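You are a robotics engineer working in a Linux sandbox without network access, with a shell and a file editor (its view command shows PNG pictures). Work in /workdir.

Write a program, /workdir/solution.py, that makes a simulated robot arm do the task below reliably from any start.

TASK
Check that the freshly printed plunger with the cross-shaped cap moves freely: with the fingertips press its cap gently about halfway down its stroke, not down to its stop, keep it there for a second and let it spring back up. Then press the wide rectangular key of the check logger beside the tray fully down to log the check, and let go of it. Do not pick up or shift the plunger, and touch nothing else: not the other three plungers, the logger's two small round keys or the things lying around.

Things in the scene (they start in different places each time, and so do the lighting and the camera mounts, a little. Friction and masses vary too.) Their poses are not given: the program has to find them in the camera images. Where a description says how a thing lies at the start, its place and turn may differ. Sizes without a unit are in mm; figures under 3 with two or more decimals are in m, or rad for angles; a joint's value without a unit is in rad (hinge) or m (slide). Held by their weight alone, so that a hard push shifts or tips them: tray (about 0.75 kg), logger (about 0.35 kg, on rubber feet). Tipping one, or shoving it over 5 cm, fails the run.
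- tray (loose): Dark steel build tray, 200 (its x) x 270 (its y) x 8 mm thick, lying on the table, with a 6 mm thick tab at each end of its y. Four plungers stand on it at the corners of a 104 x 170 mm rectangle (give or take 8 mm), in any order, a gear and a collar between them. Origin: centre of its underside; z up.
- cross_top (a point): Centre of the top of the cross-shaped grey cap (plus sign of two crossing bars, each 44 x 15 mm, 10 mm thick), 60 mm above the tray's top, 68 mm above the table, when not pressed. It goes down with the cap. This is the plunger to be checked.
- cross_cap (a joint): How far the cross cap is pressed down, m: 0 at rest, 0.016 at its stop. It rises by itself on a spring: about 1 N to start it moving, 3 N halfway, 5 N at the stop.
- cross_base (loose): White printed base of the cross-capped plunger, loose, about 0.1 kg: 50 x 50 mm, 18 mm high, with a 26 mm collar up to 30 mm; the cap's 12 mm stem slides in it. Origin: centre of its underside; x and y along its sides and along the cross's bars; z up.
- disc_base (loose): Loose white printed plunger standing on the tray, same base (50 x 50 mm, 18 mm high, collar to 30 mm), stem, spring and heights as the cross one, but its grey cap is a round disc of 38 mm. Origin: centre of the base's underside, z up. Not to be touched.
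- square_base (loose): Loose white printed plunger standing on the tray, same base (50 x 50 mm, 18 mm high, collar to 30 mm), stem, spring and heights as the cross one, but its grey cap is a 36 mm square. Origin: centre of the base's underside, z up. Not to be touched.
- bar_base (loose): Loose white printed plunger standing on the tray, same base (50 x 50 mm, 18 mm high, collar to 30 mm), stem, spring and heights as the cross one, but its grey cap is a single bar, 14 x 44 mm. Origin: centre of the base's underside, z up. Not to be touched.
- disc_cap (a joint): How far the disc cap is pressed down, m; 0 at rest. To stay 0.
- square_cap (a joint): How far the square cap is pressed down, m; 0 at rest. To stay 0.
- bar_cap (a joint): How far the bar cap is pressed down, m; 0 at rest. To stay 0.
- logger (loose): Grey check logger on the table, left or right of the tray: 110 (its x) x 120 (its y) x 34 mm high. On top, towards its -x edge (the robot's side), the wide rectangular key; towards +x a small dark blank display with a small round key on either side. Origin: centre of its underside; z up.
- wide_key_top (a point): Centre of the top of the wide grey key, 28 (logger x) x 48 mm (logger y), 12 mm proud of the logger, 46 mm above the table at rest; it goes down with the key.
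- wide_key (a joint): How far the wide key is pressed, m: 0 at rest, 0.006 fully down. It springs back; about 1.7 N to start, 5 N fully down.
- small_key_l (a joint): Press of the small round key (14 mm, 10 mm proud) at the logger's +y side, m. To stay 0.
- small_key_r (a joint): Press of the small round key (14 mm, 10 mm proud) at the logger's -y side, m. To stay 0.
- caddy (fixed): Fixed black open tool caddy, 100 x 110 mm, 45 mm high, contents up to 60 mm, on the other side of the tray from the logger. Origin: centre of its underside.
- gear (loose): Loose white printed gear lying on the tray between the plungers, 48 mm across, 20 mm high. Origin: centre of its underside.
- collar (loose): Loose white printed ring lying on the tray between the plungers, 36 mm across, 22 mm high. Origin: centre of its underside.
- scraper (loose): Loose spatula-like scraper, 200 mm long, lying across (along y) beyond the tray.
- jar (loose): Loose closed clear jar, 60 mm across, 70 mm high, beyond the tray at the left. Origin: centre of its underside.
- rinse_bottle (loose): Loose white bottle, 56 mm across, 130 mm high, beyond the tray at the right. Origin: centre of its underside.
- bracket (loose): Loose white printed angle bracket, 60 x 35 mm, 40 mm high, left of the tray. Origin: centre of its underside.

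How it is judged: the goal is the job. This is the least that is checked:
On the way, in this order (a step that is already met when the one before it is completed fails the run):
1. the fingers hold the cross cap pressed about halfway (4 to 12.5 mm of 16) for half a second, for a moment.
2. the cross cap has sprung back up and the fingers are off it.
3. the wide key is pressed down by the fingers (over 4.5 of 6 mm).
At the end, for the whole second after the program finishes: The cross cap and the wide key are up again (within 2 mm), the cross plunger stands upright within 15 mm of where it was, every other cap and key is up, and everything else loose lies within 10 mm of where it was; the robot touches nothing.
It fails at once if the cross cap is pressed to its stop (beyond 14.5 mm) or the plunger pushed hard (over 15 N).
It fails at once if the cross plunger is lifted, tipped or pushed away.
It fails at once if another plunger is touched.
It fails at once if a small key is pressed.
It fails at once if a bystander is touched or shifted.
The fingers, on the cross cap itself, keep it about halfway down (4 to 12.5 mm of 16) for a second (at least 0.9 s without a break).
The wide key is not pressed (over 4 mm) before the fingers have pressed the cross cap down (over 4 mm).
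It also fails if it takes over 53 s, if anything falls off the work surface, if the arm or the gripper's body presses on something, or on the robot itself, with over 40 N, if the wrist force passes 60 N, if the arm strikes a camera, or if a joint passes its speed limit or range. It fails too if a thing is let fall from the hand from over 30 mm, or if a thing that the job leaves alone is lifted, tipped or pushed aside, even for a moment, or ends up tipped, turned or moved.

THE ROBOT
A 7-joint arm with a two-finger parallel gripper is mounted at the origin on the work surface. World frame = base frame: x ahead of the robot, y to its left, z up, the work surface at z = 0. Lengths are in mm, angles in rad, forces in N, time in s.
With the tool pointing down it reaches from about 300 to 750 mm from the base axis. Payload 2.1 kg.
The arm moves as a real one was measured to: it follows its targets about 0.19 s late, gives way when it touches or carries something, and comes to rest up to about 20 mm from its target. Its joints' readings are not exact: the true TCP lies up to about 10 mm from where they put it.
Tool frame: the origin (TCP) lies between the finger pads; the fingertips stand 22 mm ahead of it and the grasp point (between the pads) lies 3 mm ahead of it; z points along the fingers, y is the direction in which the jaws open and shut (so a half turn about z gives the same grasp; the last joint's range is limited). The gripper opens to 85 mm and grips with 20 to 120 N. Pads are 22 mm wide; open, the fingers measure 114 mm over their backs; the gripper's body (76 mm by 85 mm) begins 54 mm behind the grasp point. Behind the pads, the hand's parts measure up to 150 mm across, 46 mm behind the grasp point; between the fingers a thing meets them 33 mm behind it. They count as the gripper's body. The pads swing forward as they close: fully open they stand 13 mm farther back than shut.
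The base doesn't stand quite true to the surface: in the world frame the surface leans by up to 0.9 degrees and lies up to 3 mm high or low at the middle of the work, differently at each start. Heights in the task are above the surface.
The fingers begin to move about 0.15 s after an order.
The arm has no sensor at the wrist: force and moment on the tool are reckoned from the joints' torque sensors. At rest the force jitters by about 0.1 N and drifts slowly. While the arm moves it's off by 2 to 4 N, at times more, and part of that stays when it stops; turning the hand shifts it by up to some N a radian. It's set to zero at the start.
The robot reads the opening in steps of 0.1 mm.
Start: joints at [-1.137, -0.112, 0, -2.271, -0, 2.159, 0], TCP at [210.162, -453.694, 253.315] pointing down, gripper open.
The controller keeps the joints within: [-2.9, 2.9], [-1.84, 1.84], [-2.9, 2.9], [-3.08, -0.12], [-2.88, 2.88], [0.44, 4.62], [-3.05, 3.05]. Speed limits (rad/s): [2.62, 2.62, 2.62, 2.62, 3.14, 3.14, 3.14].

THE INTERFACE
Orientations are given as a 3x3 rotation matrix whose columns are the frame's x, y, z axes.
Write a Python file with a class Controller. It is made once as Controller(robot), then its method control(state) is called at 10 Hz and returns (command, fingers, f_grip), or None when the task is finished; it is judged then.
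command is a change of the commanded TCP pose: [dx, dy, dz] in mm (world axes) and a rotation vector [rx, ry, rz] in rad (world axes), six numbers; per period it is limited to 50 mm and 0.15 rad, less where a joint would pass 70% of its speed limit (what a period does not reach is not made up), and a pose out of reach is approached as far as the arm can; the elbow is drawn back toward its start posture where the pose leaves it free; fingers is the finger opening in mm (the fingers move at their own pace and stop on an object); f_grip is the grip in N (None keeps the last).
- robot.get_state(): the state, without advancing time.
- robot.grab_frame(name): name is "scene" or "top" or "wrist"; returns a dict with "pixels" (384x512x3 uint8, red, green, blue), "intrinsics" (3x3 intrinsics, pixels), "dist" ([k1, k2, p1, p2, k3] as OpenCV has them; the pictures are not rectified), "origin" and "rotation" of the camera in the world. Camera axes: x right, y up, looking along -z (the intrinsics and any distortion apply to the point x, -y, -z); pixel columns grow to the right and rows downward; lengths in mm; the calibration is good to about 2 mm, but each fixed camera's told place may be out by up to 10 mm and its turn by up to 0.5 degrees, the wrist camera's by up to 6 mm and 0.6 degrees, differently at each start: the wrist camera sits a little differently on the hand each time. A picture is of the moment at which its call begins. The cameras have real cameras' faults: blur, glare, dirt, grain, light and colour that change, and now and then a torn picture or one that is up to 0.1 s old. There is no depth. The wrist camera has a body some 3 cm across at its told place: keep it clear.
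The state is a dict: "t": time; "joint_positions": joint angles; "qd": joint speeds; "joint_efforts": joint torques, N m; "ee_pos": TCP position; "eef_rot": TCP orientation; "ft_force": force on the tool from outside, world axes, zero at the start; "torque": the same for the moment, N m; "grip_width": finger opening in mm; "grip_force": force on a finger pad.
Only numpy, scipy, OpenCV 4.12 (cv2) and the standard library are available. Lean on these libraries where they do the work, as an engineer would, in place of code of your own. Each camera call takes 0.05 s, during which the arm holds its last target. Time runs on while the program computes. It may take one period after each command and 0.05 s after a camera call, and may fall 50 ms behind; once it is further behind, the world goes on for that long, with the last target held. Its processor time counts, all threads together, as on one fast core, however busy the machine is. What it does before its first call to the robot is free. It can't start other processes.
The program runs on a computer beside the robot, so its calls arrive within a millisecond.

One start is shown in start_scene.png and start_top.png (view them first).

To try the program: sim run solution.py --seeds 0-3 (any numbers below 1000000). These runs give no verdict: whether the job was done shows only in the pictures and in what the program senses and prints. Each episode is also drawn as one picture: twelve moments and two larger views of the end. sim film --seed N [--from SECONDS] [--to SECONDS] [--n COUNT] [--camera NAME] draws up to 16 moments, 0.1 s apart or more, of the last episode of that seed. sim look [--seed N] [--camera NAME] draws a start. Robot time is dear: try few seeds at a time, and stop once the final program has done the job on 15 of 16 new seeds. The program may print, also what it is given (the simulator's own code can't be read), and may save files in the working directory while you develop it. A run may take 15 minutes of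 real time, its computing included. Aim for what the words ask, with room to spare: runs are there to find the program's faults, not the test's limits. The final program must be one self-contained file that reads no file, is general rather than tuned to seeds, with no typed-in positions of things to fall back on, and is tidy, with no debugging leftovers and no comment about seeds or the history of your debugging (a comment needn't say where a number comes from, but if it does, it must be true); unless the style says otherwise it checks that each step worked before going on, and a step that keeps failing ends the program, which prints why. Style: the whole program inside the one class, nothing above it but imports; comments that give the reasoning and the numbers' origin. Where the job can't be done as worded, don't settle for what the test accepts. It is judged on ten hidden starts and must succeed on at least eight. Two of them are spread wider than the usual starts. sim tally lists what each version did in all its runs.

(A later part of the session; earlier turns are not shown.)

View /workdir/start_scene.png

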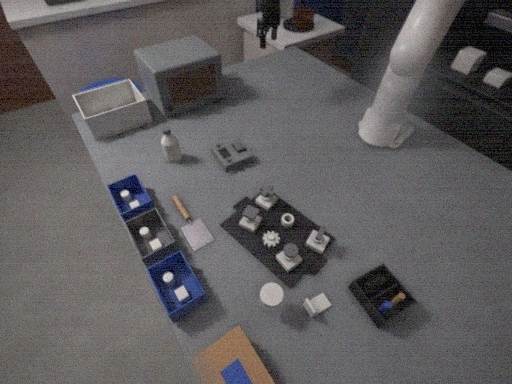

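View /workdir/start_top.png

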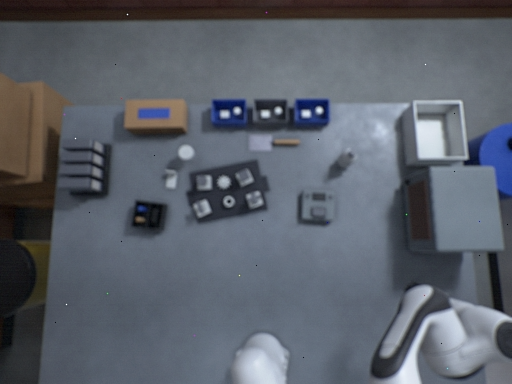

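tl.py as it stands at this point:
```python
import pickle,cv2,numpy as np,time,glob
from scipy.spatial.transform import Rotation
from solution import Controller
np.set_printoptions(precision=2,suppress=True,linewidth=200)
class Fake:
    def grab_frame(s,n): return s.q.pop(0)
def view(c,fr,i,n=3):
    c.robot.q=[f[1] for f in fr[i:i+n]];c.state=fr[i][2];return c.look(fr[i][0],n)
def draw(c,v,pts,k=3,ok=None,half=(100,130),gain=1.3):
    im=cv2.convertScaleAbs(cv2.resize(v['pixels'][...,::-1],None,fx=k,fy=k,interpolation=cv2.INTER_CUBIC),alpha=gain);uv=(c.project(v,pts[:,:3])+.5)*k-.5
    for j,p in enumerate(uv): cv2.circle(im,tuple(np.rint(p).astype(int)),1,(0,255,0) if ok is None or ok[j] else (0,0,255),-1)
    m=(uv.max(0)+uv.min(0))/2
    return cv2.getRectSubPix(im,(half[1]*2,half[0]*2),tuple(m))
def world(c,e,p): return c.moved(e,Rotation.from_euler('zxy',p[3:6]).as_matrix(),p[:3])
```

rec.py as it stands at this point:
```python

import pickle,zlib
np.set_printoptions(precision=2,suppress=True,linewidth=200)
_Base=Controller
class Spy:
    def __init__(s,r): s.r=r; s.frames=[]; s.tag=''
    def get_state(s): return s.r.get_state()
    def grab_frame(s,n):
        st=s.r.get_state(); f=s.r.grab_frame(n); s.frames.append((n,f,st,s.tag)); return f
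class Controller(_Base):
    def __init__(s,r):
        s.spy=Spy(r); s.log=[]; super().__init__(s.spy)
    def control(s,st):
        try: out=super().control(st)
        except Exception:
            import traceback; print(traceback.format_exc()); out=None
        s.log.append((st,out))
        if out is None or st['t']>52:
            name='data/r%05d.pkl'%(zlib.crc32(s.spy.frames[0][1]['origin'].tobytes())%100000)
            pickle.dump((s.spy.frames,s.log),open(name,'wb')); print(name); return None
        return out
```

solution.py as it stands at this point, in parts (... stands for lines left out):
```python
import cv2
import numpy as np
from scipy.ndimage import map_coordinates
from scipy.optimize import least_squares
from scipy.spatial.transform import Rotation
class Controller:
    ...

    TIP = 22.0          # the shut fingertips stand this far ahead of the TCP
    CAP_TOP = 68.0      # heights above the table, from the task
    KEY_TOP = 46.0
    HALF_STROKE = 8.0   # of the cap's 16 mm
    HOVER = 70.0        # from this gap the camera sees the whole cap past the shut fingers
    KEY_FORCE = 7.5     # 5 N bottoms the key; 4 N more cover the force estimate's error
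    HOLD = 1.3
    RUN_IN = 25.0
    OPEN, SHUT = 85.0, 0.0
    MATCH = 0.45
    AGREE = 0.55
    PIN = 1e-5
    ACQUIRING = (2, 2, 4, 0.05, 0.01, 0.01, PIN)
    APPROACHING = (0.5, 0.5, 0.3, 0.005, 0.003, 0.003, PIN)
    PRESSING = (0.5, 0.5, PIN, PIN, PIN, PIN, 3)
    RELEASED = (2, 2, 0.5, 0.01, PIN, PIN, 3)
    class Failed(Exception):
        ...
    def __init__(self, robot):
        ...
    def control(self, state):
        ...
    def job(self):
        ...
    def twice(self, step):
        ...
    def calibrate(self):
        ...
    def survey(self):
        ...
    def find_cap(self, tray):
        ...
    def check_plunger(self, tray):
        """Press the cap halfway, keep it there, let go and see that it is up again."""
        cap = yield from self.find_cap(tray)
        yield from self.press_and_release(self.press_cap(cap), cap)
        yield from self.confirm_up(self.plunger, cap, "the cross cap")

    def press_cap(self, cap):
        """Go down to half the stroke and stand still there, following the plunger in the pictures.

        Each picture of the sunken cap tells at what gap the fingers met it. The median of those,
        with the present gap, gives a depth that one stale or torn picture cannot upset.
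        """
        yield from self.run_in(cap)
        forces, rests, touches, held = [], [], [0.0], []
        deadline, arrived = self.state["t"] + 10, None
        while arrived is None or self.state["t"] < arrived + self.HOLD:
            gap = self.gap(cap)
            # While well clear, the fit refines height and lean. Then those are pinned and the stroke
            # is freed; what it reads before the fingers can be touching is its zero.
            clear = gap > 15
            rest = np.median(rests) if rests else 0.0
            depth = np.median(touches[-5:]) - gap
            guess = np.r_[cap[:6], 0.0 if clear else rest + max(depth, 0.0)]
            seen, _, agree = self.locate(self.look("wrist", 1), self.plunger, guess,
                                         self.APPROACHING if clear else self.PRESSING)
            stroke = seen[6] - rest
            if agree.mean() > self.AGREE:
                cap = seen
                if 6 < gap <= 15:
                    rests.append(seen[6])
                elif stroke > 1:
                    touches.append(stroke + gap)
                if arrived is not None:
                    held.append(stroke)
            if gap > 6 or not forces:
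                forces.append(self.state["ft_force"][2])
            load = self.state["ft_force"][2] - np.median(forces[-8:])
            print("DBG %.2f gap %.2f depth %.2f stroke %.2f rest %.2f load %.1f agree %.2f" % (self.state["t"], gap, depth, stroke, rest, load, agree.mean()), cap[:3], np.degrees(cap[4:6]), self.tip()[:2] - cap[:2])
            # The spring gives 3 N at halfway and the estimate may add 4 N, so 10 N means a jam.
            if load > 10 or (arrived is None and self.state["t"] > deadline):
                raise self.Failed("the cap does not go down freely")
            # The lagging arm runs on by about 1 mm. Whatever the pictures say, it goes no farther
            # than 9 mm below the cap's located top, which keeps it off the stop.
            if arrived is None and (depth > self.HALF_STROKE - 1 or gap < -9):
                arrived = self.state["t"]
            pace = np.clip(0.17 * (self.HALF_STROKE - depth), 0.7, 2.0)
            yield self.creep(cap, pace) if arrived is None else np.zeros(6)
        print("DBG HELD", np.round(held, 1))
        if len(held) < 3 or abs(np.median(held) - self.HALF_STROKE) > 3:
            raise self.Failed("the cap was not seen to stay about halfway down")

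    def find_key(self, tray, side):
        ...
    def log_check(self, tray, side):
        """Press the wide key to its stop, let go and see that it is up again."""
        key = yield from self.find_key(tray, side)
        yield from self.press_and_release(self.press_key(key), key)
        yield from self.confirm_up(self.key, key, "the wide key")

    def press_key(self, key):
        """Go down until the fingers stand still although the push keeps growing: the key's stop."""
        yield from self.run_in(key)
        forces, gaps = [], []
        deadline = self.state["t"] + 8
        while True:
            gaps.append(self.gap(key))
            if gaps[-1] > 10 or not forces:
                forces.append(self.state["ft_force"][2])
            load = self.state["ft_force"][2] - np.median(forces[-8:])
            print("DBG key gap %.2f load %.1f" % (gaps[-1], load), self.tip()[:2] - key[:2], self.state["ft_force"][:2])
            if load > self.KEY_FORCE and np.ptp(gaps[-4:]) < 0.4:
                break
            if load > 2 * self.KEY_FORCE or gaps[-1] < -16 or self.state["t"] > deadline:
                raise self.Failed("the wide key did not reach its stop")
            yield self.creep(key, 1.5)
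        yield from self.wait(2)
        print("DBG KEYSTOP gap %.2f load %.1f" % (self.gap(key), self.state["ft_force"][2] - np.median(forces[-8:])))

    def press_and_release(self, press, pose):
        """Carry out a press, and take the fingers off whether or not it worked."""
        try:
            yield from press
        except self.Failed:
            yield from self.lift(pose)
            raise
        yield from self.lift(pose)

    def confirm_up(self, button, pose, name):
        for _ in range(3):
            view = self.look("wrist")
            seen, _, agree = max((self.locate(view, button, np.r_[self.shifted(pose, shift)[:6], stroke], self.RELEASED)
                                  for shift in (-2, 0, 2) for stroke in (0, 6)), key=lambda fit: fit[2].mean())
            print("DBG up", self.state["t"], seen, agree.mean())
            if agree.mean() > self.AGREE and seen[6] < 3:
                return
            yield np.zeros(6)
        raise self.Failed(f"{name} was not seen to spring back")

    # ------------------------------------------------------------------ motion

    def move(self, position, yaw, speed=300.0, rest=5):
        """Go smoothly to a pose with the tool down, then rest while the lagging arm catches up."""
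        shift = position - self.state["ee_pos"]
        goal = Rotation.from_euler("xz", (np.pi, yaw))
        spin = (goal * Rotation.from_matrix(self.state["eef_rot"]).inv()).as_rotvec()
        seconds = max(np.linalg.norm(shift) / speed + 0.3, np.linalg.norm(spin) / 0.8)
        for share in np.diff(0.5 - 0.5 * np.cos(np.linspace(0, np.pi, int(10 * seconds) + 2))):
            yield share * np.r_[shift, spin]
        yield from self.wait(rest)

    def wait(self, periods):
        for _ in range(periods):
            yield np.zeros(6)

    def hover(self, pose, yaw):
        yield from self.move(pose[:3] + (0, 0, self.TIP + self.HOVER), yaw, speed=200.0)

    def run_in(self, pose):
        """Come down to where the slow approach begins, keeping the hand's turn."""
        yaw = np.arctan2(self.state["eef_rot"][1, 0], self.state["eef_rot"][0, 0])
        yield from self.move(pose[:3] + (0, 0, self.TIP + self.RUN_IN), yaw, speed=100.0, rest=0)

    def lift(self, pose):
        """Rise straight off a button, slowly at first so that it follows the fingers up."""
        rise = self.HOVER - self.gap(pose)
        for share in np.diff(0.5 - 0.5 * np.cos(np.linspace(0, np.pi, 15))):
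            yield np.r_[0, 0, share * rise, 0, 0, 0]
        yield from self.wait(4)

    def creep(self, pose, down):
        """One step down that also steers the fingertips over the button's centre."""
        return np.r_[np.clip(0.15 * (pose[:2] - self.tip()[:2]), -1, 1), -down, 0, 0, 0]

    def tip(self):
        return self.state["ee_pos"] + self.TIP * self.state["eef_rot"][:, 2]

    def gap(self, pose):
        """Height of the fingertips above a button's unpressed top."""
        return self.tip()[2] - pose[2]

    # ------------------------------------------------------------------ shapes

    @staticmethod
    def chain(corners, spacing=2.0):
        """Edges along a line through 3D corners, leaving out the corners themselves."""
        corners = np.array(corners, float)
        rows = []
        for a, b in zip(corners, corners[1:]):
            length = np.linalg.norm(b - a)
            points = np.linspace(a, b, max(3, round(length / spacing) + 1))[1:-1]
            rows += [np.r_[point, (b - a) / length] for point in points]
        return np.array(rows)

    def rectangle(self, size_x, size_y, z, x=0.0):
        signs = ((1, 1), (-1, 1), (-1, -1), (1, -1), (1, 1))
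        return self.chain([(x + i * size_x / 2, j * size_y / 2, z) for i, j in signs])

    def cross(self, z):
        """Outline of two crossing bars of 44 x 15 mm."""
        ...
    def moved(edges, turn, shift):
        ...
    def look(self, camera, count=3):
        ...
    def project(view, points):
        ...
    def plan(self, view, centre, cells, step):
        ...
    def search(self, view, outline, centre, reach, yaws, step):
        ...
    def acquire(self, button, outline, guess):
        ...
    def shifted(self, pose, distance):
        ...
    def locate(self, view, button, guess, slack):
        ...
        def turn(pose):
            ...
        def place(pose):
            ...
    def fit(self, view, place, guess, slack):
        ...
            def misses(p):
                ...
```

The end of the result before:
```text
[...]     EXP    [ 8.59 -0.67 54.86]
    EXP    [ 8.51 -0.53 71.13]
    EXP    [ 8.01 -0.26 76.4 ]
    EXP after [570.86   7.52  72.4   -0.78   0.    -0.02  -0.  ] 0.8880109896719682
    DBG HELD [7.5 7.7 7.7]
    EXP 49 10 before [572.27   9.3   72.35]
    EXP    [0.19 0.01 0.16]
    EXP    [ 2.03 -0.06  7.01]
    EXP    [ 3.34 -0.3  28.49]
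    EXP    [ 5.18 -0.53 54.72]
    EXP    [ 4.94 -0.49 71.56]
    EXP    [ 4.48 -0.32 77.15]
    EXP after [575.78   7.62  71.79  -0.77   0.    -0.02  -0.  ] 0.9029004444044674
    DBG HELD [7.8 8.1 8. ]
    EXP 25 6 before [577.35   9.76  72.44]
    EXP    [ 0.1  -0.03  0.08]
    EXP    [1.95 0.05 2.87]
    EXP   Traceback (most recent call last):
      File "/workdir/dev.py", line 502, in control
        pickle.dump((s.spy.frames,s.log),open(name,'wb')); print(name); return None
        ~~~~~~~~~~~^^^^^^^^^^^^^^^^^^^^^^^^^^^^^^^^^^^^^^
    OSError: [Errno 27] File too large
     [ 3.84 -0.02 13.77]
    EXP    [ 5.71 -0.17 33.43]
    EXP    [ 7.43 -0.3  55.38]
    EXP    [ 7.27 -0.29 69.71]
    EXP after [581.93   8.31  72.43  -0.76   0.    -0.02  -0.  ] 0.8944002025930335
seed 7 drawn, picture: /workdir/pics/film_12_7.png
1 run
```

```bash
cd /workdir; python3 - <<'E'
s=open('rec.py').read()
s=s.replace("pickle.dump((s.spy.frames,s.log),open(name,'wb'))","pickle.dump((s.spy.frames[:95],s.log),open(name,'wb'))")
open('rec.py','w').write(s)
E
cat > p3.py <<'E'

    def job(self):
        self.calibrate(); tray,side=self.survey()
        cap=yield from self.find_cap(tray)
        self.HOLD=.6
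        for back,pitch,gain,up in ((5,.019,.3,1.0),(5,.019,0,1.0),(8,.025,.3,1.5),None and 0 or (0,0,0,0)):
            yield from self.press_cap(cap)
            t0=self.tip(); r=t0[:2]/np.linalg.norm(t0[:2]); print('EXP',back,pitch,gain,up,'before',self.last[:3]); R0=self.state['eef_rot']
            if not up: yield from self.lift(cap); return
            yield np.r_[-back*r,7,-pitch*r[1],pitch*r[0],0]
            while self.tip()[2]-t0[2]<9:
                print('EXP   ',self.tip()-t0,1000*Rotation.from_matrix(self.state['eef_rot']@R0.T).as_rotvec())
                yield np.r_[gain*(t0-self.tip())[:2],up,0,0,0]
            yield from self.lift(cap)
            cap,_,ag=self.acquire(self.plunger,self.cross(0),cap); print('EXP after',cap,ag.mean())
E
sed 's/^        print("DBG HELD"/        self.last=cap;print("DBG HELD"/' solution.py | cat - p3.py rec.py > dev.py; (sim run dev.py --seeds 7;sim run dev.py --seeds 9) > o.txt; grep -v "DBG [0-9a]" o.txt
```

```text
seed 7: ran (42.05 s, 1.15 s of it while the program computed)
  peaks (forces smoothed over 0.04 s; joint_speed as a share of its limit): {'wrist_N': 3.02, 'joint_speed': 0.3}
  printed:
    DBG mount [ 0.92 -1.95  2.09] 0.916467554716845
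    DBG tray top 0.739417314529419 [605.    72.     0.    -0.16   0.     0.     0.  ]
    DBG cap 3.5 0.5955157279968262 [561.     7.    68.    -0.79   0.     0.     0.  ]
    DBG cap fit 5.425 [559.91   6.92  71.47  -0.78   0.    -0.03  -0.  ] 0.8695551654324132 [0.95 0.86 0.64 0.91]
    DBG HELD [7.4 7.9 7.9]
    EXP 5 0.019 0.3 1.0 before [559.45   8.94  72.46]
    EXP    [ 0.01 -0.    0.01] [-0.01 -0.02 -0.21]
    EXP    [0.05 0.   0.03] [ 0.07 -0.08 -0.54]
    EXP    [0.38 0.03 0.26] [ 0.18 -0.68 -0.87]
    EXP    [0.9  0.07 0.63] [ 0.24 -1.66 -1.13]
    EXP    [1.3  0.12 0.95] [ 0.26 -2.14 -1.29]
    EXP    [1.5  0.1  1.28] [ 0.25 -2.06 -1.58]
    EXP    [1.49 0.1  1.76] [ 0.19 -1.89 -1.81]
    EXP    [1.49 0.09 2.52] [ 0.13 -1.97 -2.02]
    EXP    [1.46 0.07 3.36] [ 0.07 -1.96 -2.24]
    EXP    [1.45 0.06 4.23] [-0.01 -2.02 -2.46]
    EXP    [1.42 0.05 5.02] [-0.07 -2.06 -2.67]
    EXP    [1.42 0.04 5.79] [-0.14 -2.15 -2.83]
    EXP    [ 1.41 -0.01  6.54] [-0.21 -2.2  -3.07]
    EXP    [1.38 0.   7.29] [-0.29 -2.24 -3.16]
    EXP    [ 1.19 -0.    7.92] [-0.33 -1.68 -3.37]
    EXP    [0.79 0.08 8.12] [-0.34 -0.27 -3.41]
    EXP    [0.55 0.12 8.48] [-0.36  0.5  -3.51]
    EXP after [562.53   7.09  71.5   -0.79   0.    -0.02  -0.  ] 0.9096830845704851
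    DBG HELD [7.6 7.8 7.8 7.8]
    EXP 5 0.019 0 1.0 before [561.58   9.14  72.28]
    EXP    [-0.01 -0.01 -0.01] [-0.    0.03 -0.03]
    EXP    [0.1  0.   0.07] [-0.01 -0.18  0.01]
    EXP    [0.57 0.05 0.4 ] [-0.   -1.06  0.1 ]
    EXP    [1.14 0.12 0.82] [ 0.03 -2.07  0.17]
    EXP    [1.53 0.15 1.2 ] [ 0.03 -2.36  0.22]
    EXP    [1.81 0.16 1.57] [ 0.02 -2.21  0.22]
    EXP    [2.07 0.17 1.97] [-0.   -1.93  0.27]
    EXP    [2.24 0.17 2.47] [-0.02 -1.65  0.27]
    EXP    [2.34 0.16 3.14] [-0.06 -1.42  0.24]
    EXP    [2.37 0.14 3.89] [-0.1  -1.23  0.25]
    EXP    [2.37 0.15 4.66] [-0.14 -1.08  0.28]
    EXP    [2.36 0.13 5.39] [-0.18 -0.91  0.25]
    EXP    [2.34 0.12 6.07] [-0.21 -0.69  0.26]
    EXP    [2.33 0.1  6.78] [-0.26 -0.52  0.27]
    EXP    [2.32 0.11 7.47] [-0.28 -0.32  0.3 ]
    EXP    [2.32 0.08 8.17] [-0.34 -0.15  0.28]
    EXP    [2.42 0.15 8.64] [-0.35 -0.26  0.4 ]
    EXP    [2.48 0.24 8.94] [-0.37 -0.04  0.56]
    EXP after [565.42   7.2   71.65  -0.77   0.01  -0.02  -0.  ] 0.8946289523867442
    DBG HELD [7.6 7.7 7.7]
    EXP 8 0.025 0.3 1.5 before [564.64   9.47  72.31]
    EXP    [ 0.01 -0.02  0.02] [-0.01 -0.03 -0.02]
    EXP    [-0.06 -0.   -0.01] [-0.    0.21 -0.01]
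    EXP    [-0.07 -0.02 -0.01] [-0.02  0.25  0.  ]
    EXP    [-0.07 -0.    0.33] [-0.01  0.21 -0.01]
    EXP    [-0.09 -0.02  1.2 ] [-0.06  0.19 -0.  ]
    EXP    [-0.11 -0.04  2.42] [-0.12  0.11 -0.  ]
    EXP    [-0.15 -0.04  3.69] [-0.17  0.05  0.04]
    EXP    [-0.18 -0.07  4.86] [-0.22  0.01 -0.01]
    EXP    [-0.24 -0.09  5.91] [-0.27  0.04  0.03]
    EXP    [-0.32 -0.08  6.93] [-0.32  0.19  0.05]
    EXP    [-0.53 -0.03  7.9 ] [-0.37  0.75  0.18]
    EXP    [-1.23  0.08  8.54] [-0.46  3.08  0.42]
    EXP    [-1.79  0.25  8.99] [-0.51  4.94  0.76]
    EXP after [565.81   7.73  72.32  -0.78  -0.    -0.02  -0.  ] 0.8834416150323401
    DBG HELD [7.3 7.7 7.8]
    EXP 0 0 0 0 before [565.06   9.44  72.41]
    data/r26896.pkl
seed 7 drawn, picture: /workdir/pics/film_13_7.png
1 run
seed 9: ran (42.58 s, 1.12 s of it while the program computed)
  peaks (forces smoothed over 0.04 s; joint_speed as a share of its limit): {'wrist_N': 3.19, 'joint_speed': 0.23}
  printed:
    DBG mount [0.89 2.03 1.81] 0.9264773997296624
    DBG tray top 0.7627650499343872 [601.    32.     0.     0.16   0.     0.     0.  ]
    DBG cap 3.4083 0.75677090883255 [641.   115.    68.     0.58   0.     0.     0.  ]
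    DBG cap fit 5.2417 [638.22 116.75  69.81   0.54  -0.02  -0.    -0.  ] 0.8584778819872797 [0.9  0.95 0.83 0.68]
    DBG HELD [8.  8.2 8.2]
    EXP 5 0.019 0.3 1.0 before [636.85 118.82  70.58]
    EXP    [-0.02 -0.02 -0.04] [ 0.02  0.08 -0.02]
    EXP    [-0.04 -0.   -0.06] [ 0.34  0.21 -0.04]
    EXP    [-0.05 -0.01 -0.07] [ 0.76  0.34 -0.1 ]
    EXP    [-0.    0.02  0.05] [ 0.98  0.21 -0.06]
    EXP    [0.11 0.06 0.36] [ 1.16 -0.21 -0.13]
    EXP    [0.32 0.16 0.92] [ 1.38 -1.   -0.1 ]
    EXP    [0.49 0.27 1.63] [ 1.54 -1.71 -0.06]
    EXP    [0.54 0.27 2.4 ] [ 1.53 -1.93 -0.07]
    EXP    [0.51 0.29 3.12] [ 1.57 -1.92 -0.03]
    EXP    [0.53 0.29 3.86] [ 1.6  -2.   -0.03]
    EXP    [0.52 0.28 4.56] [ 1.64 -2.04 -0.04]
    EXP    [0.53 0.27 5.27] [ 1.68 -2.11 -0.04]
    EXP    [0.53 0.29 5.98] [ 1.75 -2.18 -0.02]
    EXP    [0.53 0.27 6.7 ] [ 1.77 -2.25  0.  ]
    EXP    [0.53 0.26 7.41] [ 1.79 -2.31  0.02]
    EXP    [0.53 0.27 8.13] [ 1.84 -2.39  0.04]
    EXP    [0.46 0.3  8.71] [ 1.93 -2.22  0.04]
    EXP    [0.28 0.37 8.88] [ 1.98 -1.62  0.07]
    EXP after [637.94 117.48  71.37   0.53  -0.02  -0.01  -0.  ] 0.9050052696374508
    DBG HELD [7.9 8.2 8.1 8.2]
    EXP 5 0.019 0 1.0 before [637.8  119.11  70.57]
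    EXP    [0.01 0.02 0.01] [ 0.01 -0.02  0.04]
    EXP    [0.54 0.17 0.45] [ 0.2  -1.12  0.12]
    EXP    [1.51 0.48 1.31] [ 0.58 -3.13  0.32]
    EXP    [2.18 0.72 1.94] [ 0.82 -4.42  0.45]
    EXP    [2.53 0.82 2.39] [ 0.85 -4.75  0.54]
    EXP    [2.74 0.89 2.77] [ 0.85 -4.67  0.56]
    EXP    [2.95 0.95 3.17] [ 0.83 -4.49  0.56]
    EXP    [3.18 0.99 3.59] [ 0.81 -4.34  0.55]
    EXP    [3.42 1.06 4.04] [ 0.8  -4.2   0.55]
    EXP    [3.66 1.13 4.49] [ 0.79 -4.08  0.55]
    EXP    [3.9  1.17 4.94] [ 0.76 -3.92  0.53]
    EXP    [4.11 1.26 5.4 ] [ 0.76 -3.79  0.54]
    EXP    [4.25 1.28 5.96] [ 0.71 -3.61  0.53]
    EXP    [4.34 1.29 6.65] [ 0.68 -3.51  0.51]
    EXP    [4.37 1.3  7.38] [ 0.64 -3.38  0.51]
    EXP    [4.39 1.31 8.1 ] [ 0.61 -3.27  0.51]
    EXP    [4.49 1.35 8.73] [ 0.69 -3.49  0.47]
    EXP    [4.71 1.45 8.99] [ 0.81 -3.88  0.51]
    EXP after [642.95 118.89  71.05   0.54  -0.02  -0.    -0.  ] 0.8628577139883307
    DBG HELD [7.6 7.9 7.9]
    EXP 8 0.025 0.3 1.5 before [644.52 121.09  70.39]
    EXP    [-0.   -0.02 -0.01] [-0.    0.02 -0.07]
    EXP    [-0.02 -0.01  0.03] [-0.04  0.18 -0.01]
    EXP    [ 0.02 -0.    0.36] [-0.18  0.92 -0.04]
    EXP    [0.25 0.07 0.96] [-0.28  1.42  0.  ]
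    EXP    [0.66 0.18 1.69] [-0.33  1.53  0.07]
    EXP    [0.98 0.28 2.46] [-0.37  1.67  0.14]
    EXP    [1.1  0.31 3.37] [-0.45  1.84  0.18]
    EXP    [1.1  0.31 4.39] [-0.49  1.88  0.18]
    EXP    [1.11 0.3  5.53] [-0.53  1.71  0.22]
    EXP    [1.1  0.3  6.68] [-0.55  1.6   0.21]
    EXP    [1.1  0.3  7.78] [-0.57  1.44  0.24]
    EXP    [1.08 0.29 8.67] [-0.6   1.39  0.27]
    EXP after [646.52 120.    70.01   0.55  -0.02  -0.    -0.  ] 0.8724587783421465
    DBG HELD [7.7 7.9 7.9]
    EXP 0 0 0 0 before [648.28 121.73  70.81]
    data/r40968.pkl
seed 9 drawn, picture: /workdir/pics/film_14_9.png
1 run
```

```bash
cd /workdir; awk '/^seed 9/,0' o.txt | grep -E "DBG [0-9]|HELD" | awk 'NR>60' | cut -c1-150 | awk 'NR%2==0'; python3 - <<'E'
from tl import *
fr,log=pickle.load(open('data/r40968.pkl','rb'))
L=[l for l in log if 34<l[0]['t']<40.5];s0=L[0][0]
for s,o in L: print('%.2f'%s['t'],o[0][:3],s['ee_pos']+22*s['eef_rot'][:,2],1000*(s['joint_positions']-s0['joint_positions']))
E
```

```text
    DBG 20.20 gap -6.51 depth 7.88 stroke 7.91 rest -0.25 load 1.9 agree 0.80 [637.72 119.06  70.57] [-1.13 -0.71] [-0.24 -0.61]
    DBG 20.50 gap -6.73 depth 8.14 stroke 8.13 rest -0.25 load 2.4 agree 0.80 [637.8  119.09  70.57] [-1.13 -0.71] [-0.24 -0.62]
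    DBG HELD [7.9 8.2 8.1 8.2]
    DBG 25.77 gap 31.33 depth -31.33 stroke -0.00 rest 0.00 load -0.5 agree 0.86 [642.5  119.46  71.26] [-1.14 -0.57] [-4.58 -0.8 ]
    DBG 26.07 gap 30.10 depth -30.10 stroke -0.00 rest 0.00 load 0.1 agree 0.87 [642.47 119.61  70.81] [-1.06 -0.65] [-3.68 -0.83]
    DBG 26.38 gap 26.70 depth -26.70 stroke -0.00 rest 0.00 load 0.5 agree 0.85 [642.5  119.76  70.55] [-1.03 -0.64] [-3.34 -0.88]
    DBG 26.68 gap 22.31 depth -22.31 stroke -0.00 rest 0.00 load 0.2 agree 0.86 [642.42 119.77  70.67] [-1.12 -0.7 ] [-3.02 -0.78]
    DBG 26.98 gap 18.32 depth -18.32 stroke -0.00 rest 0.00 load 0.3 agree 0.83 [642.47 120.    70.58] [-1.16 -0.64] [-2.78 -0.92]
    DBG 27.27 gap 14.46 depth -14.46 stroke -0.51 rest 0.00 load 0.9 agree 0.82 [642.38 119.92  70.39] [-1.11 -0.67] [-2.46 -0.75]
    DBG 27.57 gap 10.40 depth -10.40 stroke 0.20 rest -0.62 load 0.0 agree 0.82 [642.35 120.    70.39] [-1.11 -0.67] [-2.23 -0.74]
    DBG 27.88 gap 6.36 depth -6.36 stroke -0.34 rest -0.47 load -1.0 agree 0.79 [642.32 120.04  70.39] [-1.11 -0.67] [-2.04 -0.72]
    DBG 28.18 gap 2.34 depth -2.34 stroke -0.12 rest -0.51 load -0.5 agree 0.81 [642.29 120.16  70.39] [-1.11 -0.67] [-1.87 -0.74]
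    DBG 28.48 gap 0.35 depth -0.35 stroke 1.40 rest -0.51 load 2.3 agree 0.80 [642.24 120.21  70.39] [-1.11 -0.67] [-1.78 -0.79]
    DBG 28.77 gap -1.79 depth 3.46 stroke 3.57 rest -0.51 load 1.2 agree 0.82 [642.26 120.2   70.39] [-1.11 -0.67] [-1.81 -0.77]
    DBG 29.07 gap -3.20 depth 4.95 stroke 4.91 rest -0.51 load 0.3 agree 0.83 [642.55 120.32  70.39] [-1.11 -0.67] [-1.8 -0.8]
    DBG 29.38 gap -4.06 depth 5.77 stroke 5.70 rest -0.51 load 1.6 agree 0.82 [643.11 120.54  70.39] [-1.11 -0.67] [-1.77 -0.8 ]
    DBG 29.68 gap -5.02 depth 6.71 stroke 6.56 rest -0.51 load 2.7 agree 0.80 [643.64 120.76  70.39] [-1.11 -0.67] [-1.71 -0.81]
    DBG 29.98 gap -5.97 depth 7.61 stroke 7.65 rest -0.51 load 2.7 agree 0.80 [644.25 120.97  70.39] [-1.11 -0.67] [-1.77 -0.81]
    DBG 30.27 gap -6.20 depth 7.87 stroke 7.90 rest -0.51 load 2.7 agree 0.79 [644.52 121.09  70.39] [-1.11 -0.67] [-1.78 -0.83]
    DBG 34.67 gap 39.47 depth -39.47 stroke -0.00 rest 0.00 load 0.0 agree 0.84 [646.24 120.48  70.46] [-1.19 -0.35] [-5.43 -0.56]
    DBG 34.98 gap 29.43 depth -29.43 stroke -0.00 rest 0.00 load -0.2 agree 0.86 [646.01 120.76  70.53] [-1.09 -0.56] [-4.29 -0.72]
    DBG 35.27 gap 27.82 depth -27.82 stroke -0.00 rest 0.00 load -0.1 agree 0.86 [645.87 120.73  70.78] [-1.07 -0.69] [-3.54 -0.6 ]
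    DBG 35.58 gap 23.03 depth -23.03 stroke -0.00 rest 0.00 load 0.7 agree 0.85 [645.83 120.87  70.75] [-1.13 -0.62] [-3.25 -0.67]
    DBG 35.88 gap 19.03 depth -19.03 stroke -0.00 rest 0.00 load 0.5 agree 0.85 [645.79 120.91  70.84] [-1.13 -0.64] [-2.93 -0.66]
    DBG 36.17 gap 15.03 depth -15.03 stroke -0.00 rest 0.00 load 0.3 agree 0.85 [645.74 120.92  70.81] [-1.02 -0.78] [-2.65 -0.57]
    DBG 36.48 gap 10.88 depth -10.88 stroke 0.06 rest -0.47 load 1.4 agree 0.81 [645.68 120.93  70.81] [-1.02 -0.78] [-2.4  -0.48]
    DBG 36.77 gap 6.84 depth -6.84 stroke -0.27 rest -0.45 load -0.8 agree 0.81 [645.57 120.99  70.81] [-1.02 -0.78] [-2.12 -0.46]
    DBG 37.08 gap 2.82 depth -2.82 stroke -0.32 rest -0.46 load 0.7 agree 0.80 [645.53 121.12  70.81] [-1.02 -0.78] [-1.93 -0.54]
    DBG 37.38 gap 0.27 depth -0.27 stroke 0.85 rest -0.46 load 2.7 agree 0.79 [645.5  121.11  70.81] [-1.02 -0.78] [-1.82 -0.49]
    DBG 37.67 gap -1.55 depth 2.06 stroke 2.75 rest -0.46 load 1.5 agree 0.82 [645.51 121.21  70.81] [-1.02 -0.78] [-1.83 -0.58]
    DBG 37.98 gap -3.27 depth 4.36 stroke 4.55 rest -0.46 load 2.1 agree 0.82 [645.94 121.27  70.81] [-1.02 -0.78] [-1.83 -0.56]
    DBG 38.27 gap -4.22 depth 5.42 stroke 5.50 rest -0.46 load 2.4 agree 0.79 [646.59 121.38  70.81] [-1.02 -0.78] [-1.85 -0.55]
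    DBG 38.58 gap -5.17 depth 6.45 stroke 6.16 rest -0.46 load 2.2 agree 0.79 [647.07 121.48  70.81] [-1.02 -0.78] [-1.74 -0.51]
    DBG 38.88 gap -6.11 depth 7.28 stroke 7.28 rest -0.46 load 2.3 agree 0.79 [647.75 121.64  70.81] [-1.02 -0.78] [-1.84 -0.57]
    DBG 39.17 gap -6.83 depth 7.90 stroke 7.85 rest -0.46 load 3.1 agree 0.80 [648.17 121.73  70.81] [-1.02 -0.78] [-1.8  -0.58]
    DBG HELD [7.7 7.9 7.9]
34.08 [ 0.53  0.02 -7.93] [642.66 119.74 143.89] [0. 0. 0. 0. 0. 0. 0.]
34.17 [ 0.63  0.02 -9.35] [642.62 119.75 143.83] [-0.    0.06  0.02 -0.06  0.05 -0.01  0.02]
34.27 [ 0.63  0.02 -9.35] [641.69 119.62 142.2 ] [-0.    1.53  0.   -1.57  0.23 -0.01  0.01]
34.38 [ 0.53  0.02 -7.93] [640.5  119.48 137.12] [-0.    6.92  0.01 -6.4   0.38  6.99  0.02]
34.48 [ 0.36  0.01 -5.3 ] [640.44 119.59 128.7 ] [  0.    16.94   0.   -14.27   0.42  26.33   0.04]
34.58 [ 0.13  0.   -1.86] [640.62 119.75 118.65] [  0.    29.91   0.01 -22.16   0.43  49.31   0.01]
34.67 [ 0.81  0.08 -2.  ] [640.81 119.93 109.48] [  0.01  42.63   0.03 -27.95   0.45  69.35   0.02]
34.83 [ 0.74  0.11 -2.  ] [641.15 120.   101.46] [ -0.    54.89  -0.08 -31.07   0.42  85.58   0.03]
34.98 [ 0.64  0.11 -2.  ] [641.72 120.04  99.95] [ -0.01  57.75  -0.21 -31.07   0.45  89.96   0.01]
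35.12 [ 0.58  0.09 -2.  ] [642.12 120.09  99.85] [  0.    58.12  -0.25 -31.07   0.43  91.68   0.01]
35.27 [ 0.53  0.09 -2.  ] [642.33 120.13  98.56] [ -0.02  60.42  -0.26 -31.09   0.45  94.36   0.01]
35.42 [ 0.51  0.1  -2.  ] [642.47 120.17  96.31] [ -0.02  64.34  -0.27 -31.07   0.44  98.11   0.01]
35.58 [ 0.49  0.1  -2.  ] [642.58 120.2   93.91] [ -0.    68.5   -0.31 -31.07   0.43 102.05   0.01]
35.73 [ 0.47  0.09 -2.  ] [642.72 120.23  91.77] [ -0.01  72.23  -0.33 -31.08   0.43 105.72   0.01]
35.88 [ 0.44  0.1  -2.  ] [642.86 120.25  89.78] [ -0.02  75.72  -0.37 -31.06   0.43 109.18  -0.  ]
36.02 [ 0.42  0.1  -2.  ] [642.97 120.31  87.79] [ -0.02  79.19  -0.34 -31.08   0.44 112.65   0.02]
36.17 [ 0.4   0.09 -2.  ] [643.09 120.35  85.77] [ -0.01  82.71  -0.35 -31.07   0.43 116.14   0.01]
36.33 [ 0.36  0.07 -2.  ] [643.19 120.39  83.71] [ -0.02  86.29  -0.35 -31.08   0.45 119.67   0.01]
36.48 [ 0.36  0.07 -2.  ] [643.28 120.46  81.69] [ -0.    89.83  -0.33 -31.08   0.42 123.18   0.02]
36.62 [ 0.33  0.07 -2.  ] [643.39 120.49  79.69] [ -0.01  93.33  -0.34 -31.06   0.45 126.66   0.02]
36.77 [ 0.32  0.07 -2.  ] [643.45 120.54  77.65] [ -0.01  96.85  -0.32 -31.1    0.44 130.15   0.03]
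36.92 [ 0.3   0.08 -2.  ] [643.53 120.57  75.64] [ -0.   100.36  -0.33 -31.08   0.42 133.62   0.02]
37.08 [ 0.29  0.08 -1.84] [643.6  120.58  73.63] [ -0.01 103.86  -0.36 -31.09   0.43 137.07   0.01]
37.23 [ 0.28  0.07 -1.53] [643.67 120.62  71.78] [ -0.   107.09  -0.36 -31.09   0.45 140.33   0.  ]
37.38 [ 0.27  0.07 -1.41] [643.68 120.62  71.07] [ -0.   108.32  -0.37 -31.07   0.44 141.47  -0.  ]
37.52 [ 0.27  0.08 -1.28] [643.67 120.62  70.32] [ -0.01 109.6   -0.38 -31.1    0.44 142.65   0.01]
37.67 [ 0.27  0.09 -1.01] [643.68 120.63  69.26] [  0.02 111.53  -0.4  -30.93   0.43 144.22   0.01]
37.83 [ 0.27  0.08 -0.75] [643.77 120.67  68.25] [  0.01 113.6   -0.38 -30.32   0.43 145.45   0.  ]
37.98 [ 0.27  0.08 -0.7 ] [644.11 120.71  67.54] [ -0.01 115.54  -0.4  -29.19   0.44 146.5    0.02]
38.12 [ 0.28  0.09 -0.7 ] [644.43 120.76  67.04] [ -0.03 117.17  -0.41 -27.94   0.44 147.05   0.02]
38.27 [ 0.28  0.08 -0.7 ] [644.74 120.83  66.59] [ -0.02 118.69  -0.4  -26.69   0.43 147.44   0.01]
38.42 [ 0.27  0.08 -0.7 ] [645.04 120.89  66.14] [ -0.01 120.19  -0.4  -25.48   0.45 147.83   0.03]
38.58 [ 0.26  0.08 -0.7 ] [645.32 120.97  65.64] [  0.   121.8   -0.39 -24.24   0.45 148.25   0.03]
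38.73 [ 0.27  0.08 -0.7 ] [645.62 121.01  65.17] [  0.   123.35  -0.41 -23.01   0.43 148.65   0.02]
38.88 [0. 0. 0.] [645.91 121.07  64.69] [ -0.   124.89  -0.39 -21.79   0.44 149.06   0.02]
39.02 [0. 0. 0.] [646.19 121.13  64.23] [ -0.   126.41  -0.38 -20.6    0.45 149.48   0.02]
39.17 [0. 0. 0.] [646.37 121.15  63.98] [ -0.   127.31  -0.4  -19.78   0.43 149.55   0.02]
39.33 [0. 0. 0.] [646.46 121.17  63.98] [ -0.01 127.49  -0.39 -19.5    0.43 149.54  -0.  ]
39.48 [0.   0.   0.95] [646.49 121.17  64.  ] [  0.   127.5   -0.4  -19.44   0.42 149.54   0.02]
39.58 [0.   0.   2.81] [646.47 121.17  63.98] [ -0.01 127.5   -0.39 -19.46   0.43 149.54   0.02]
39.67 [0.   0.   4.53] [646.6  121.19  64.09] [ -0.01 127.51  -0.39 -19.19   0.42 149.54  -0.  ]
39.77 [0.   0.   6.02] [647.23 121.31  64.63] [  0.   127.52  -0.4  -17.88   0.44 149.54   0.01]
39.88 [0.   0.   7.21] [648.65 121.55  65.87] [  0.   127.51  -0.41 -14.94   0.44 149.55   0.02]
39.98 [0.   0.   8.03] [650.85 121.96  67.8 ] [ -0.01 127.52  -0.37 -10.31   0.45 149.55   0.02]
40.08 [0.   0.   8.46] [653.62 122.42  70.56] [ -0.   126.81  -0.4   -4.88   0.44 149.52   0.03]
40.17 [0.   0.   8.46] [655.72 122.76  74.58] [ -0.   123.25  -0.39  -0.23   0.43 145.84   0.03]
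40.27 [0.   0.   8.03] [656.9  122.92  80.3 ] [ -0.   116.42  -0.38   4.54   0.42 135.75   0.01]
40.38 [0.   0.   7.21] [657.63 122.96  88.  ] [  0.01 106.    -0.39   9.2    0.45 121.26   0.02]
40.48 [0.   0.   6.02] [658.09 122.93  96.87] [ -0.01  93.33  -0.39  13.41   0.44 104.96   0.01]
```

```bash
cd /workdir; python3 - <<'E'
s=open('solution.py').read()
def sub(a,b,new):
    global s
    i=s.index(a);j=s.index(b,i);s=s[:i]+new+s[j:]
sub('    def run_in(','    def tip(','''    def run_in(self, pose):
        """Come down to where the slow approach begins, keeping the hand's turn."""
        yaw = np.arctan2(self.state["eef_rot"][1, 0], self.state["eef_rot"][0, 0])
        goal = np.r_[self.glide_path(pose, self.RUN_IN), pose[2] + self.RUN_IN + self.TIP]
        yield from self.move(goal, yaw, speed=100.0, rest=0)

    def glide_path(self, pose, gap):
        """Where the fingertips should be at a gap: on a slant towards the base, then plumb.

        Coming in from outside leaves the elbow's friction holding against the press. Otherwise the
        elbow gives way at once and the fingers drag the loose plunger outwards.
        """
        return pose[:2] + 0.35 * max(gap - 6, 0) * pose[:2] / np.linalg.norm(pose[:2])

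    def creep(self, aim, rise):
        """One vertical step that also steers the fingertips to aim; the gain suits the 0.19 s lag."""
        return np.r_[np.clip(0.3 * (aim - self.tip()[:2]), -1.5, 1.5), rise, 0, 0, 0]

    def release(self, pose):
        """Let a button come up under the fingers without dragging it, and return to hovering.

        When the arm reverses, its joints break free one after another, and the fingertips would
        slide up to 8 mm outwards. The first command takes up that slack, as measured on this arm
        (6.5 mm inwards, 7 mm up, 0.022 rad of pitch), and steering takes care of the rest.
        """
        start = self.tip()
        out = start[:2] / np.linalg.norm(start[:2])
        yield np.r_[-6.5 * out, 7, -0.022 * out[1], 0.022 * out[0], 0]
        for _ in range(40):
            if self.tip()[2] > start[2] + self.HALF_STROKE + 1:
                break
            print("DBG rel", self.tip() - start)
            yield self.creep(start[:2], 1.5)
        yield from self.glide(np.r_[0, 0, self.HOVER - self.gap(pose), 0, 0, 0], 1.0)
        yield from self.wait(4)

''')
s=s.replace('''        for share in np.diff(0.5 - 0.5 * np.cos(np.linspace(0, np.pi, int(10 * seconds) + 2))):
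            yield share * np.r_[shift, spin]
        yield from self.wait(rest)
''','''        yield from self.ease(np.r_[shift, spin], seconds)
        yield from self.wait(rest)

    @staticmethod
    def ease(change, seconds):
        """Spread a change of pose over the periods, starting and ending at rest."""
        for share in np.diff(0.5 - 0.5 * np.cos(np.linspace(0, np.pi, int(10 * seconds) + 2))):
            yield share * change
''').replace("self.glide(np","self.ease(np").replace("self.lift(pose)","self.release(pose)")
s=s.replace('''            yield self.creep(cap, pace) if arrived is None else np.zeros(6)
''','''            # From just above the cap on, the fingertips hold their own place: following the cap
            # would follow it as it is dragged.
            if gap > 3:
                aim, steady = self.glide_path(cap, gap), self.tip()[:2]
            else:
                aim = steady
            yield self.creep(aim, -pace) if arrived is None else np.zeros(6)
''').replace('''        deadline, arrived = self.state["t"] + 10, None
''','''        deadline, arrived, steady = self.state["t"] + 10, None, cap[:2]
''').replace("yield self.creep(key, 1.5)","yield self.creep(self.glide_path(key, gaps[-1]), -1.5)")
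sub('    def confirm_up(','    # ------------------------------------------------------------------ motion','''    def confirm_up(self, button, outline, pose, name):
        """See that a button is up again, from the height at which it was first located."""
        for _ in range(3):
            view = self.look("wrist")
            _, found = self.search(view, outline, pose[:3], 12, [pose[3]], 0.8)
            starts = [self.shifted(np.r_[found[:2], pose[2:6], stroke], shift)
                      for shift in (0, 2) for stroke in (0, 6)]
            seen, _, agree = max((self.locate(view, button, start, self.RELEASED) for start in starts),
                                 key=lambda fit: fit[2].mean())
            print("DBG up", self.state["t"], seen, agree.mean(), "shift", seen[:2] - pose[:2])
            if agree.mean() > self.AGREE and seen[6] < 3:
                return
            yield from self.wait(2)
        raise self.Failed(f"{name} was not seen to spring back")

''')
s=s.replace("confirm_up(self.plunger, cap","confirm_up(self.plunger, self.cross(0), cap").replace("confirm_up(self.key, key","confirm_up(self.key, self.panel, key").replace("HOLD = 1.3","HOLD = 1.2")
open('solution.py','w').write(s)
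E
cat > sm.sh <<'E'
grep -E "^seed .*:|peaks|mount|DBG (cap|tray|key [0-9f])|HELD|KEYSTOP|DBG up|Done|Stopped|Trying|Error|line" $1 | grep -v drawn
E
cat solution.py rec.py > dev.py; (sim run dev.py --seeds 7; sim run dev.py --seeds 20-22) > o.txt; sh sm.sh o.txt; awk '/^seed 7:/,/DBG up/' o.txt | cut -c1-150
```

```text
seed 7: ran (29.07 s, 1.07 s of it while the program computed)
  peaks (forces smoothed over 0.04 s; joint_speed as a share of its limit): {'wrist_N': 12.1, 'joint_speed': 0.36}
    DBG mount [ 0.92 -1.95  2.09] 0.916467554716845
    DBG tray top 0.7392006516456604 [605.    72.     0.    -0.16   0.     0.     0.  ]
    DBG cap 3.45 0.6042491793632507 [560.     7.    68.    -0.73   0.     0.     0.  ]
    DBG cap fit 5.4083 [560.05   7.02  71.38  -0.78   0.    -0.02  -0.  ] 0.8744724545656671 [0.93 0.91 0.72 0.9 ]
    DBG HELD [7.6 7.9 7.9 7.9 7.8 7.9 7.8]
    DBG up 14.5667 [559.36   7.12  71.42  -0.79   0.    -0.02  -1.01] 0.8742855981313137 shift [-0.69  0.1 ]
    DBG key 16.8167 0.6989887356758118 [479.   349.5   46.    -0.21   0.     0.     0.  ]
    DBG key fit [473.06 354.67  53.95  -0.2    0.03  -0.02   0.  ] 0.8189707084711662
    DBG KEYSTOP gap -3.96 load 9.2
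    DBG up 27.575 [472.86 355.06  54.61  -0.2    0.03  -0.02   0.99] 0.901549239485109 shift [-0.2   0.39]
    Done: the plunger moves freely and the check is logged.
seed 20: ran (28.69 s, 1.14 s of it while the program computed)
  peaks (forces smoothed over 0.04 s; joint_speed as a share of its limit): {'wrist_N': 13.38, 'joint_speed': 0.35}
    DBG mount [ 1.17 -0.09  2.91] 0.9253851398131552
    DBG tray top 0.6908917427062988 [473.  -4.   0.   0.   0.   0.   0.]
    DBG cap 3.0 0.6651083827018738 [ 529.   -100.     68.      0.16    0.      0.      0.  ]
    DBG cap fit 4.9583 [527.74 -95.06  73.42   0.14  -0.02  -0.02  -0.  ] 0.8524116781869642 [0.89 0.84 0.85 0.62]
    DBG HELD [7.7 8.  8.  8.  8.  8.1 8.1]
    DBG up 13.8667 [527.99 -95.21  72.85   0.13  -0.02  -0.02  -0.66] 0.8367089444994903 shift [ 0.26 -0.15]
    DBG key 16.3167 0.7154644131660461 [351.5  315.5   46.     0.05   0.     0.     0.  ]
    DBG key fit [345.31 319.91  44.39   0.05   0.    -0.03   0.  ] 0.9246432645731368
    DBG KEYSTOP gap -4.12 load 12.8
    DBG up 27.1667 [345.   320.22  44.78   0.05   0.    -0.03   1.35] 0.9440673632327191 shift [-0.31  0.31]
    Done: the plunger moves freely and the check is logged.
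seed 21: ran (29.35 s, 1.2 s of it while the program computed)
  peaks (forces smoothed over 0.04 s; joint_speed as a share of its limit): {'wrist_N': 13.49, 'joint_speed': 0.36}
    DBG mount [ 2.94 -0.25  2.07] 0.9180622083669413
    DBG tray top 0.642852246761322 [629.    76.     0.    -0.21   0.     0.     0.  ]
    DBG cap 3.6 0.6630582809448242 [639.  -30.   68.   -0.1   0.    0.    0. ]
    DBG cap fit 5.5583 [639.25 -26.46  70.72  -0.11  -0.02   0.01  -0.  ] 0.7836257156692004 [0.52 0.67 0.83 0.75]
    DBG HELD [7.8 8.  8.  8.  8.  8.  8.1]
    DBG up 14.2083 [638.97 -26.5   70.99  -0.11  -0.02   0.01  -0.59] 0.8293342328118736 shift [-0.28 -0.05]
    DBG key 16.6583 0.6896892786026001 [491. 361.  46.   0.   0.   0.   0.]
    DBG key fit [487.71 365.48  50.41  -0.02  -0.     0.     0.  ] 0.844811732786542
    DBG KEYSTOP gap -4.23 load 13.2
    DBG up 27.85 [487.06 365.29  51.07  -0.02  -0.     0.     1.68] 0.9269393608551638 shift [-0.66 -0.19]
    Done: the plunger moves freely and the check is logged.
seed 22: ran (28.53 s, 1.18 s of it while the program computed)
  peaks (forces smoothed over 0.04 s; joint_speed as a share of its limit): {'wrist_N': 12.59, 'joint_speed': 0.36}
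    DBG mount [-1.31  0.46 -1.26] 0.9187810550048244
    DBG tray top 0.6274045705795288 [545.   -32.     0.     0.05   0.     0.     0.  ]
    DBG cap 3.1083 0.5955196022987366 [ 520.   -120.     68.      0.26    0.      0.      0.  ]
    DBG cap fit 5.0667 [ 521.58 -119.68   70.16    0.24   -0.03    0.     -0.  ] 0.8363294770117864 [0.57 0.78 0.89 0.82]
    DBG HELD [7.8 8.  8.  8.1 8.1 8.1 8.2]
    DBG up 13.6667 [ 521.9  -119.11   69.15    0.24   -0.03    0.      0.29] 0.827980780592286 shift [0.32 0.57]
    DBG key 16.0167 0.7595024704933167 [444.5 299.5  46.    0.1   0.    0.    0. ]
    DBG key fit [440.62 302.86  46.99   0.11   0.    -0.01   0.  ] 0.8907949732507651
    DBG KEYSTOP gap -3.76 load 11.4
    DBG up 27.0083 [440.41 303.38  47.44   0.11   0.    -0.01   0.54] 0.9098518027029144 shift [-0.21  0.52]
    Done: the plunger moves freely and the check is logged.
seed 7: ran (29.07 s, 1.07 s of it while the program computed)
  peaks (forces smoothed over 0.04 s; joint_speed as a share of its limit): {'wrist_N': 12.1, 'joint_speed': 0.36}
  printed:
    DBG mount [ 0.92 -1.95  2.09] 0.916467554716845
    DBG tray top 0.7392006516456604 [605.    72.     0.    -0.16   0.     0.     0.  ]
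    DBG cap 3.45 0.6042491793632507 [560.     7.    68.    -0.73   0.     0.     0.  ]
    DBG acq [(71.1, 0.88), (71.3, 0.54), (71.2, 0.88), (71.4, 0.54), (71.2, 0.88), (71.3, 0.88), (71.3, 0.88), (71.2, 0.88), (71.5, 0.87), (71.7, 0.67
    DBG cap fit 5.4083 [560.05   7.02  71.38  -0.78   0.    -0.02  -0.  ] 0.8744724545656671 [0.93 0.91 0.72 0.9 ]
    DBG 6.57 gap 36.80 depth -36.80 stroke -0.00 rest 0.00 load 0.0 agree 0.89 [559.71   7.91  71.83] [-0.07 -1.31] [ 1.58 -1.2 ]
    DBG 6.72 gap 29.77 depth -29.77 stroke -0.00 rest 0.00 load -0.6 agree 0.88 [559.58   8.15  71.97] [-0.12 -1.41] [ 1.67 -1.29]
    DBG 6.87 gap 27.76 depth -27.76 stroke -0.00 rest 0.00 load 0.0 agree 0.89 [559.5    8.27  72.01] [-0.23 -1.39] [ 2.39 -1.22]
    DBG 7.02 gap 26.79 depth -26.79 stroke -0.00 rest 0.00 load 0.2 agree 0.88 [559.46   8.36  72.11] [-0.28 -1.37] [ 2.9  -0.88]
    DBG 7.17 gap 25.05 depth -25.05 stroke -0.00 rest 0.00 load 0.7 agree 0.88 [559.46   8.41  72.12] [-0.31 -1.32] [ 3.23 -0.48]
    DBG 7.32 gap 22.79 depth -22.79 stroke -0.00 rest 0.00 load 0.5 agree 0.88 [559.42   8.47  72.12] [-0.36 -1.32] [ 3.51 -0.21]
    DBG 7.47 gap 20.45 depth -20.45 stroke -0.00 rest 0.00 load 0.7 agree 0.85 [559.31   8.5   72.16] [-0.3  -1.38] [ 3.8  -0.03]
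    DBG 7.62 gap 18.26 depth -18.26 stroke -0.00 rest 0.00 load 0.7 agree 0.85 [559.33   8.52  72.12] [-0.23 -1.43] [3.99 0.03]
    DBG 7.77 gap 16.34 depth -16.34 stroke -0.00 rest 0.00 load 0.1 agree 0.86 [559.26   8.56  72.11] [-0.21 -1.46] [4.36 0.07]
    DBG 7.92 gap 14.42 depth -14.42 stroke -0.14 rest 0.00 load -0.4 agree 0.84 [559.19   8.61  72.11] [-0.21 -1.46] [4.7  0.06]
    DBG 8.07 gap 12.47 depth -12.47 stroke -0.04 rest -0.14 load -1.4 agree 0.85 [559.18   8.65  72.11] [-0.21 -1.46] [4.82 0.05]
    DBG 8.22 gap 10.56 depth -10.56 stroke -0.08 rest -0.16 load -2.0 agree 0.85 [559.1    8.73  72.11] [-0.21 -1.46] [4.98 0.02]
    DBG 8.37 gap 8.71 depth -8.71 stroke -0.11 rest -0.19 load -0.8 agree 0.85 [559.05   8.75  72.11] [-0.21 -1.46] [5.12 0.04]
    DBG 8.52 gap 6.89 depth -6.89 stroke -0.03 rest -0.22 load 0.0 agree 0.84 [559.04   8.75  72.11] [-0.21 -1.46] [5.19 0.09]
    DBG 8.67 gap 5.08 depth -5.08 stroke 0.02 rest -0.25 load -0.1 agree 0.85 [558.97   8.81  72.11] [-0.21 -1.46] [5.3  0.11]
    DBG 8.82 gap 3.29 depth -3.29 stroke -0.00 rest -0.25 load -1.4 agree 0.84 [558.96   8.83  72.11] [-0.21 -1.46] [5.35 0.17]
    DBG 8.97 gap 1.59 depth -1.59 stroke 0.52 rest -0.25 load -0.1 agree 0.84 [558.92   8.85  72.11] [-0.21 -1.46] [5.27 0.17]
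    DBG 9.12 gap 0.86 depth -0.86 stroke 1.23 rest -0.25 load 0.0 agree 0.84 [558.86   8.88  72.11] [-0.21 -1.46] [5.3  0.16]
    DBG 9.27 gap 0.21 depth 0.84 stroke 1.77 rest -0.25 load 0.2 agree 0.84 [558.84   8.95  72.11] [-0.21 -1.46] [5.33 0.13]
    DBG 9.42 gap -0.72 depth 2.70 stroke 2.68 rest -0.25 load 0.5 agree 0.83 [558.81   8.96  72.11] [-0.21 -1.46] [5.37 0.14]
    DBG 9.57 gap -1.74 depth 3.72 stroke 3.75 rest -0.25 load 1.6 agree 0.81 [558.82   8.98  72.11] [-0.21 -1.46] [5.38 0.14]
    DBG 9.72 gap -2.53 depth 4.52 stroke 4.53 rest -0.25 load 2.5 agree 0.82 [558.77   8.96  72.11] [-0.21 -1.46] [5.43 0.17]
    DBG 9.87 gap -3.05 depth 5.05 stroke 5.04 rest -0.25 load 2.7 agree 0.83 [558.75   8.98  72.11] [-0.21 -1.46] [5.47 0.17]
    DBG 10.02 gap -3.51 depth 5.51 stroke 5.51 rest -0.25 load 3.1 agree 0.84 [558.76   9.01  72.11] [-0.21 -1.46] [5.46 0.16]
    DBG 10.17 gap -3.98 depth 5.98 stroke 6.06 rest -0.25 load 2.3 agree 0.84 [558.78   9.02  72.11] [-0.21 -1.46] [5.45 0.16]
    DBG 10.32 gap -4.52 depth 6.51 stroke 6.31 rest -0.25 load 2.0 agree 0.84 [558.78   9.04  72.11] [-0.21 -1.46] [5.45 0.13]
    DBG 10.47 gap -5.02 depth 7.02 stroke 7.10 rest -0.25 load 2.2 agree 0.82 [558.74   9.03  72.11] [-0.21 -1.46] [5.5  0.18]
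    DBG 10.62 gap -5.51 depth 7.51 stroke 7.61 rest -0.25 load 2.1 agree 0.83 [558.73   9.05  72.11] [-0.21 -1.46] [5.53 0.15]
    DBG 10.77 gap -5.74 depth 7.82 stroke 7.87 rest -0.25 load 2.3 agree 0.82 [558.75   9.06  72.11] [-0.21 -1.46] [5.51 0.17]
    DBG 10.92 gap -5.75 depth 7.83 stroke 7.85 rest -0.25 load 2.4 agree 0.82 [558.74   9.07  72.11] [-0.21 -1.46] [5.51 0.14]
    DBG 11.07 gap -5.76 depth 7.86 stroke 7.88 rest -0.25 load 2.4 agree 0.82 [558.75   9.06  72.11] [-0.21 -1.46] [5.51 0.14]
    DBG 11.22 gap -5.76 depth 7.87 stroke 7.85 rest -0.25 load 2.4 agree 0.82 [558.73   9.05  72.11] [-0.21 -1.46] [5.52 0.16]
    DBG 11.37 gap -5.76 depth 7.86 stroke 7.88 rest -0.25 load 2.3 agree 0.82 [558.74   9.06  72.11] [-0.21 -1.46] [5.53 0.16]
    DBG 11.52 gap -5.78 depth 7.89 stroke 7.84 rest -0.25 load 2.2 agree 0.82 [558.73   9.06  72.11] [-0.21 -1.46] [5.53 0.18]
    DBG HELD [7.6 7.9 7.9 7.9 7.8 7.9 7.8]
    DBG rel [0.01 0.01 0.01]
    DBG rel [-0.   -0.01  0.  ]
    DBG rel [ 0.   -0.01  0.02]
    DBG rel [-0.01 -0.01  0.28]
    DBG rel [-0.04 -0.03  1.1 ]
    DBG rel [-0.05 -0.05  2.31]
    DBG rel [-0.08 -0.07  3.6 ]
    DBG rel [-0.11 -0.09  4.8 ]
    DBG rel [-0.3  -0.15  5.83]
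    DBG rel [-0.53 -0.21  6.8 ]
    DBG rel [-0.79 -0.26  7.76]
    DBG rel [-1.53 -0.28  8.38]
    DBG rel [-2.11 -0.26  8.82]
    DBG up 14.5667 [559.36   7.12  71.42  -0.79   0.    -0.02  -1.01] 0.8742855981313137 shift [-0.69  0.1 ]
```

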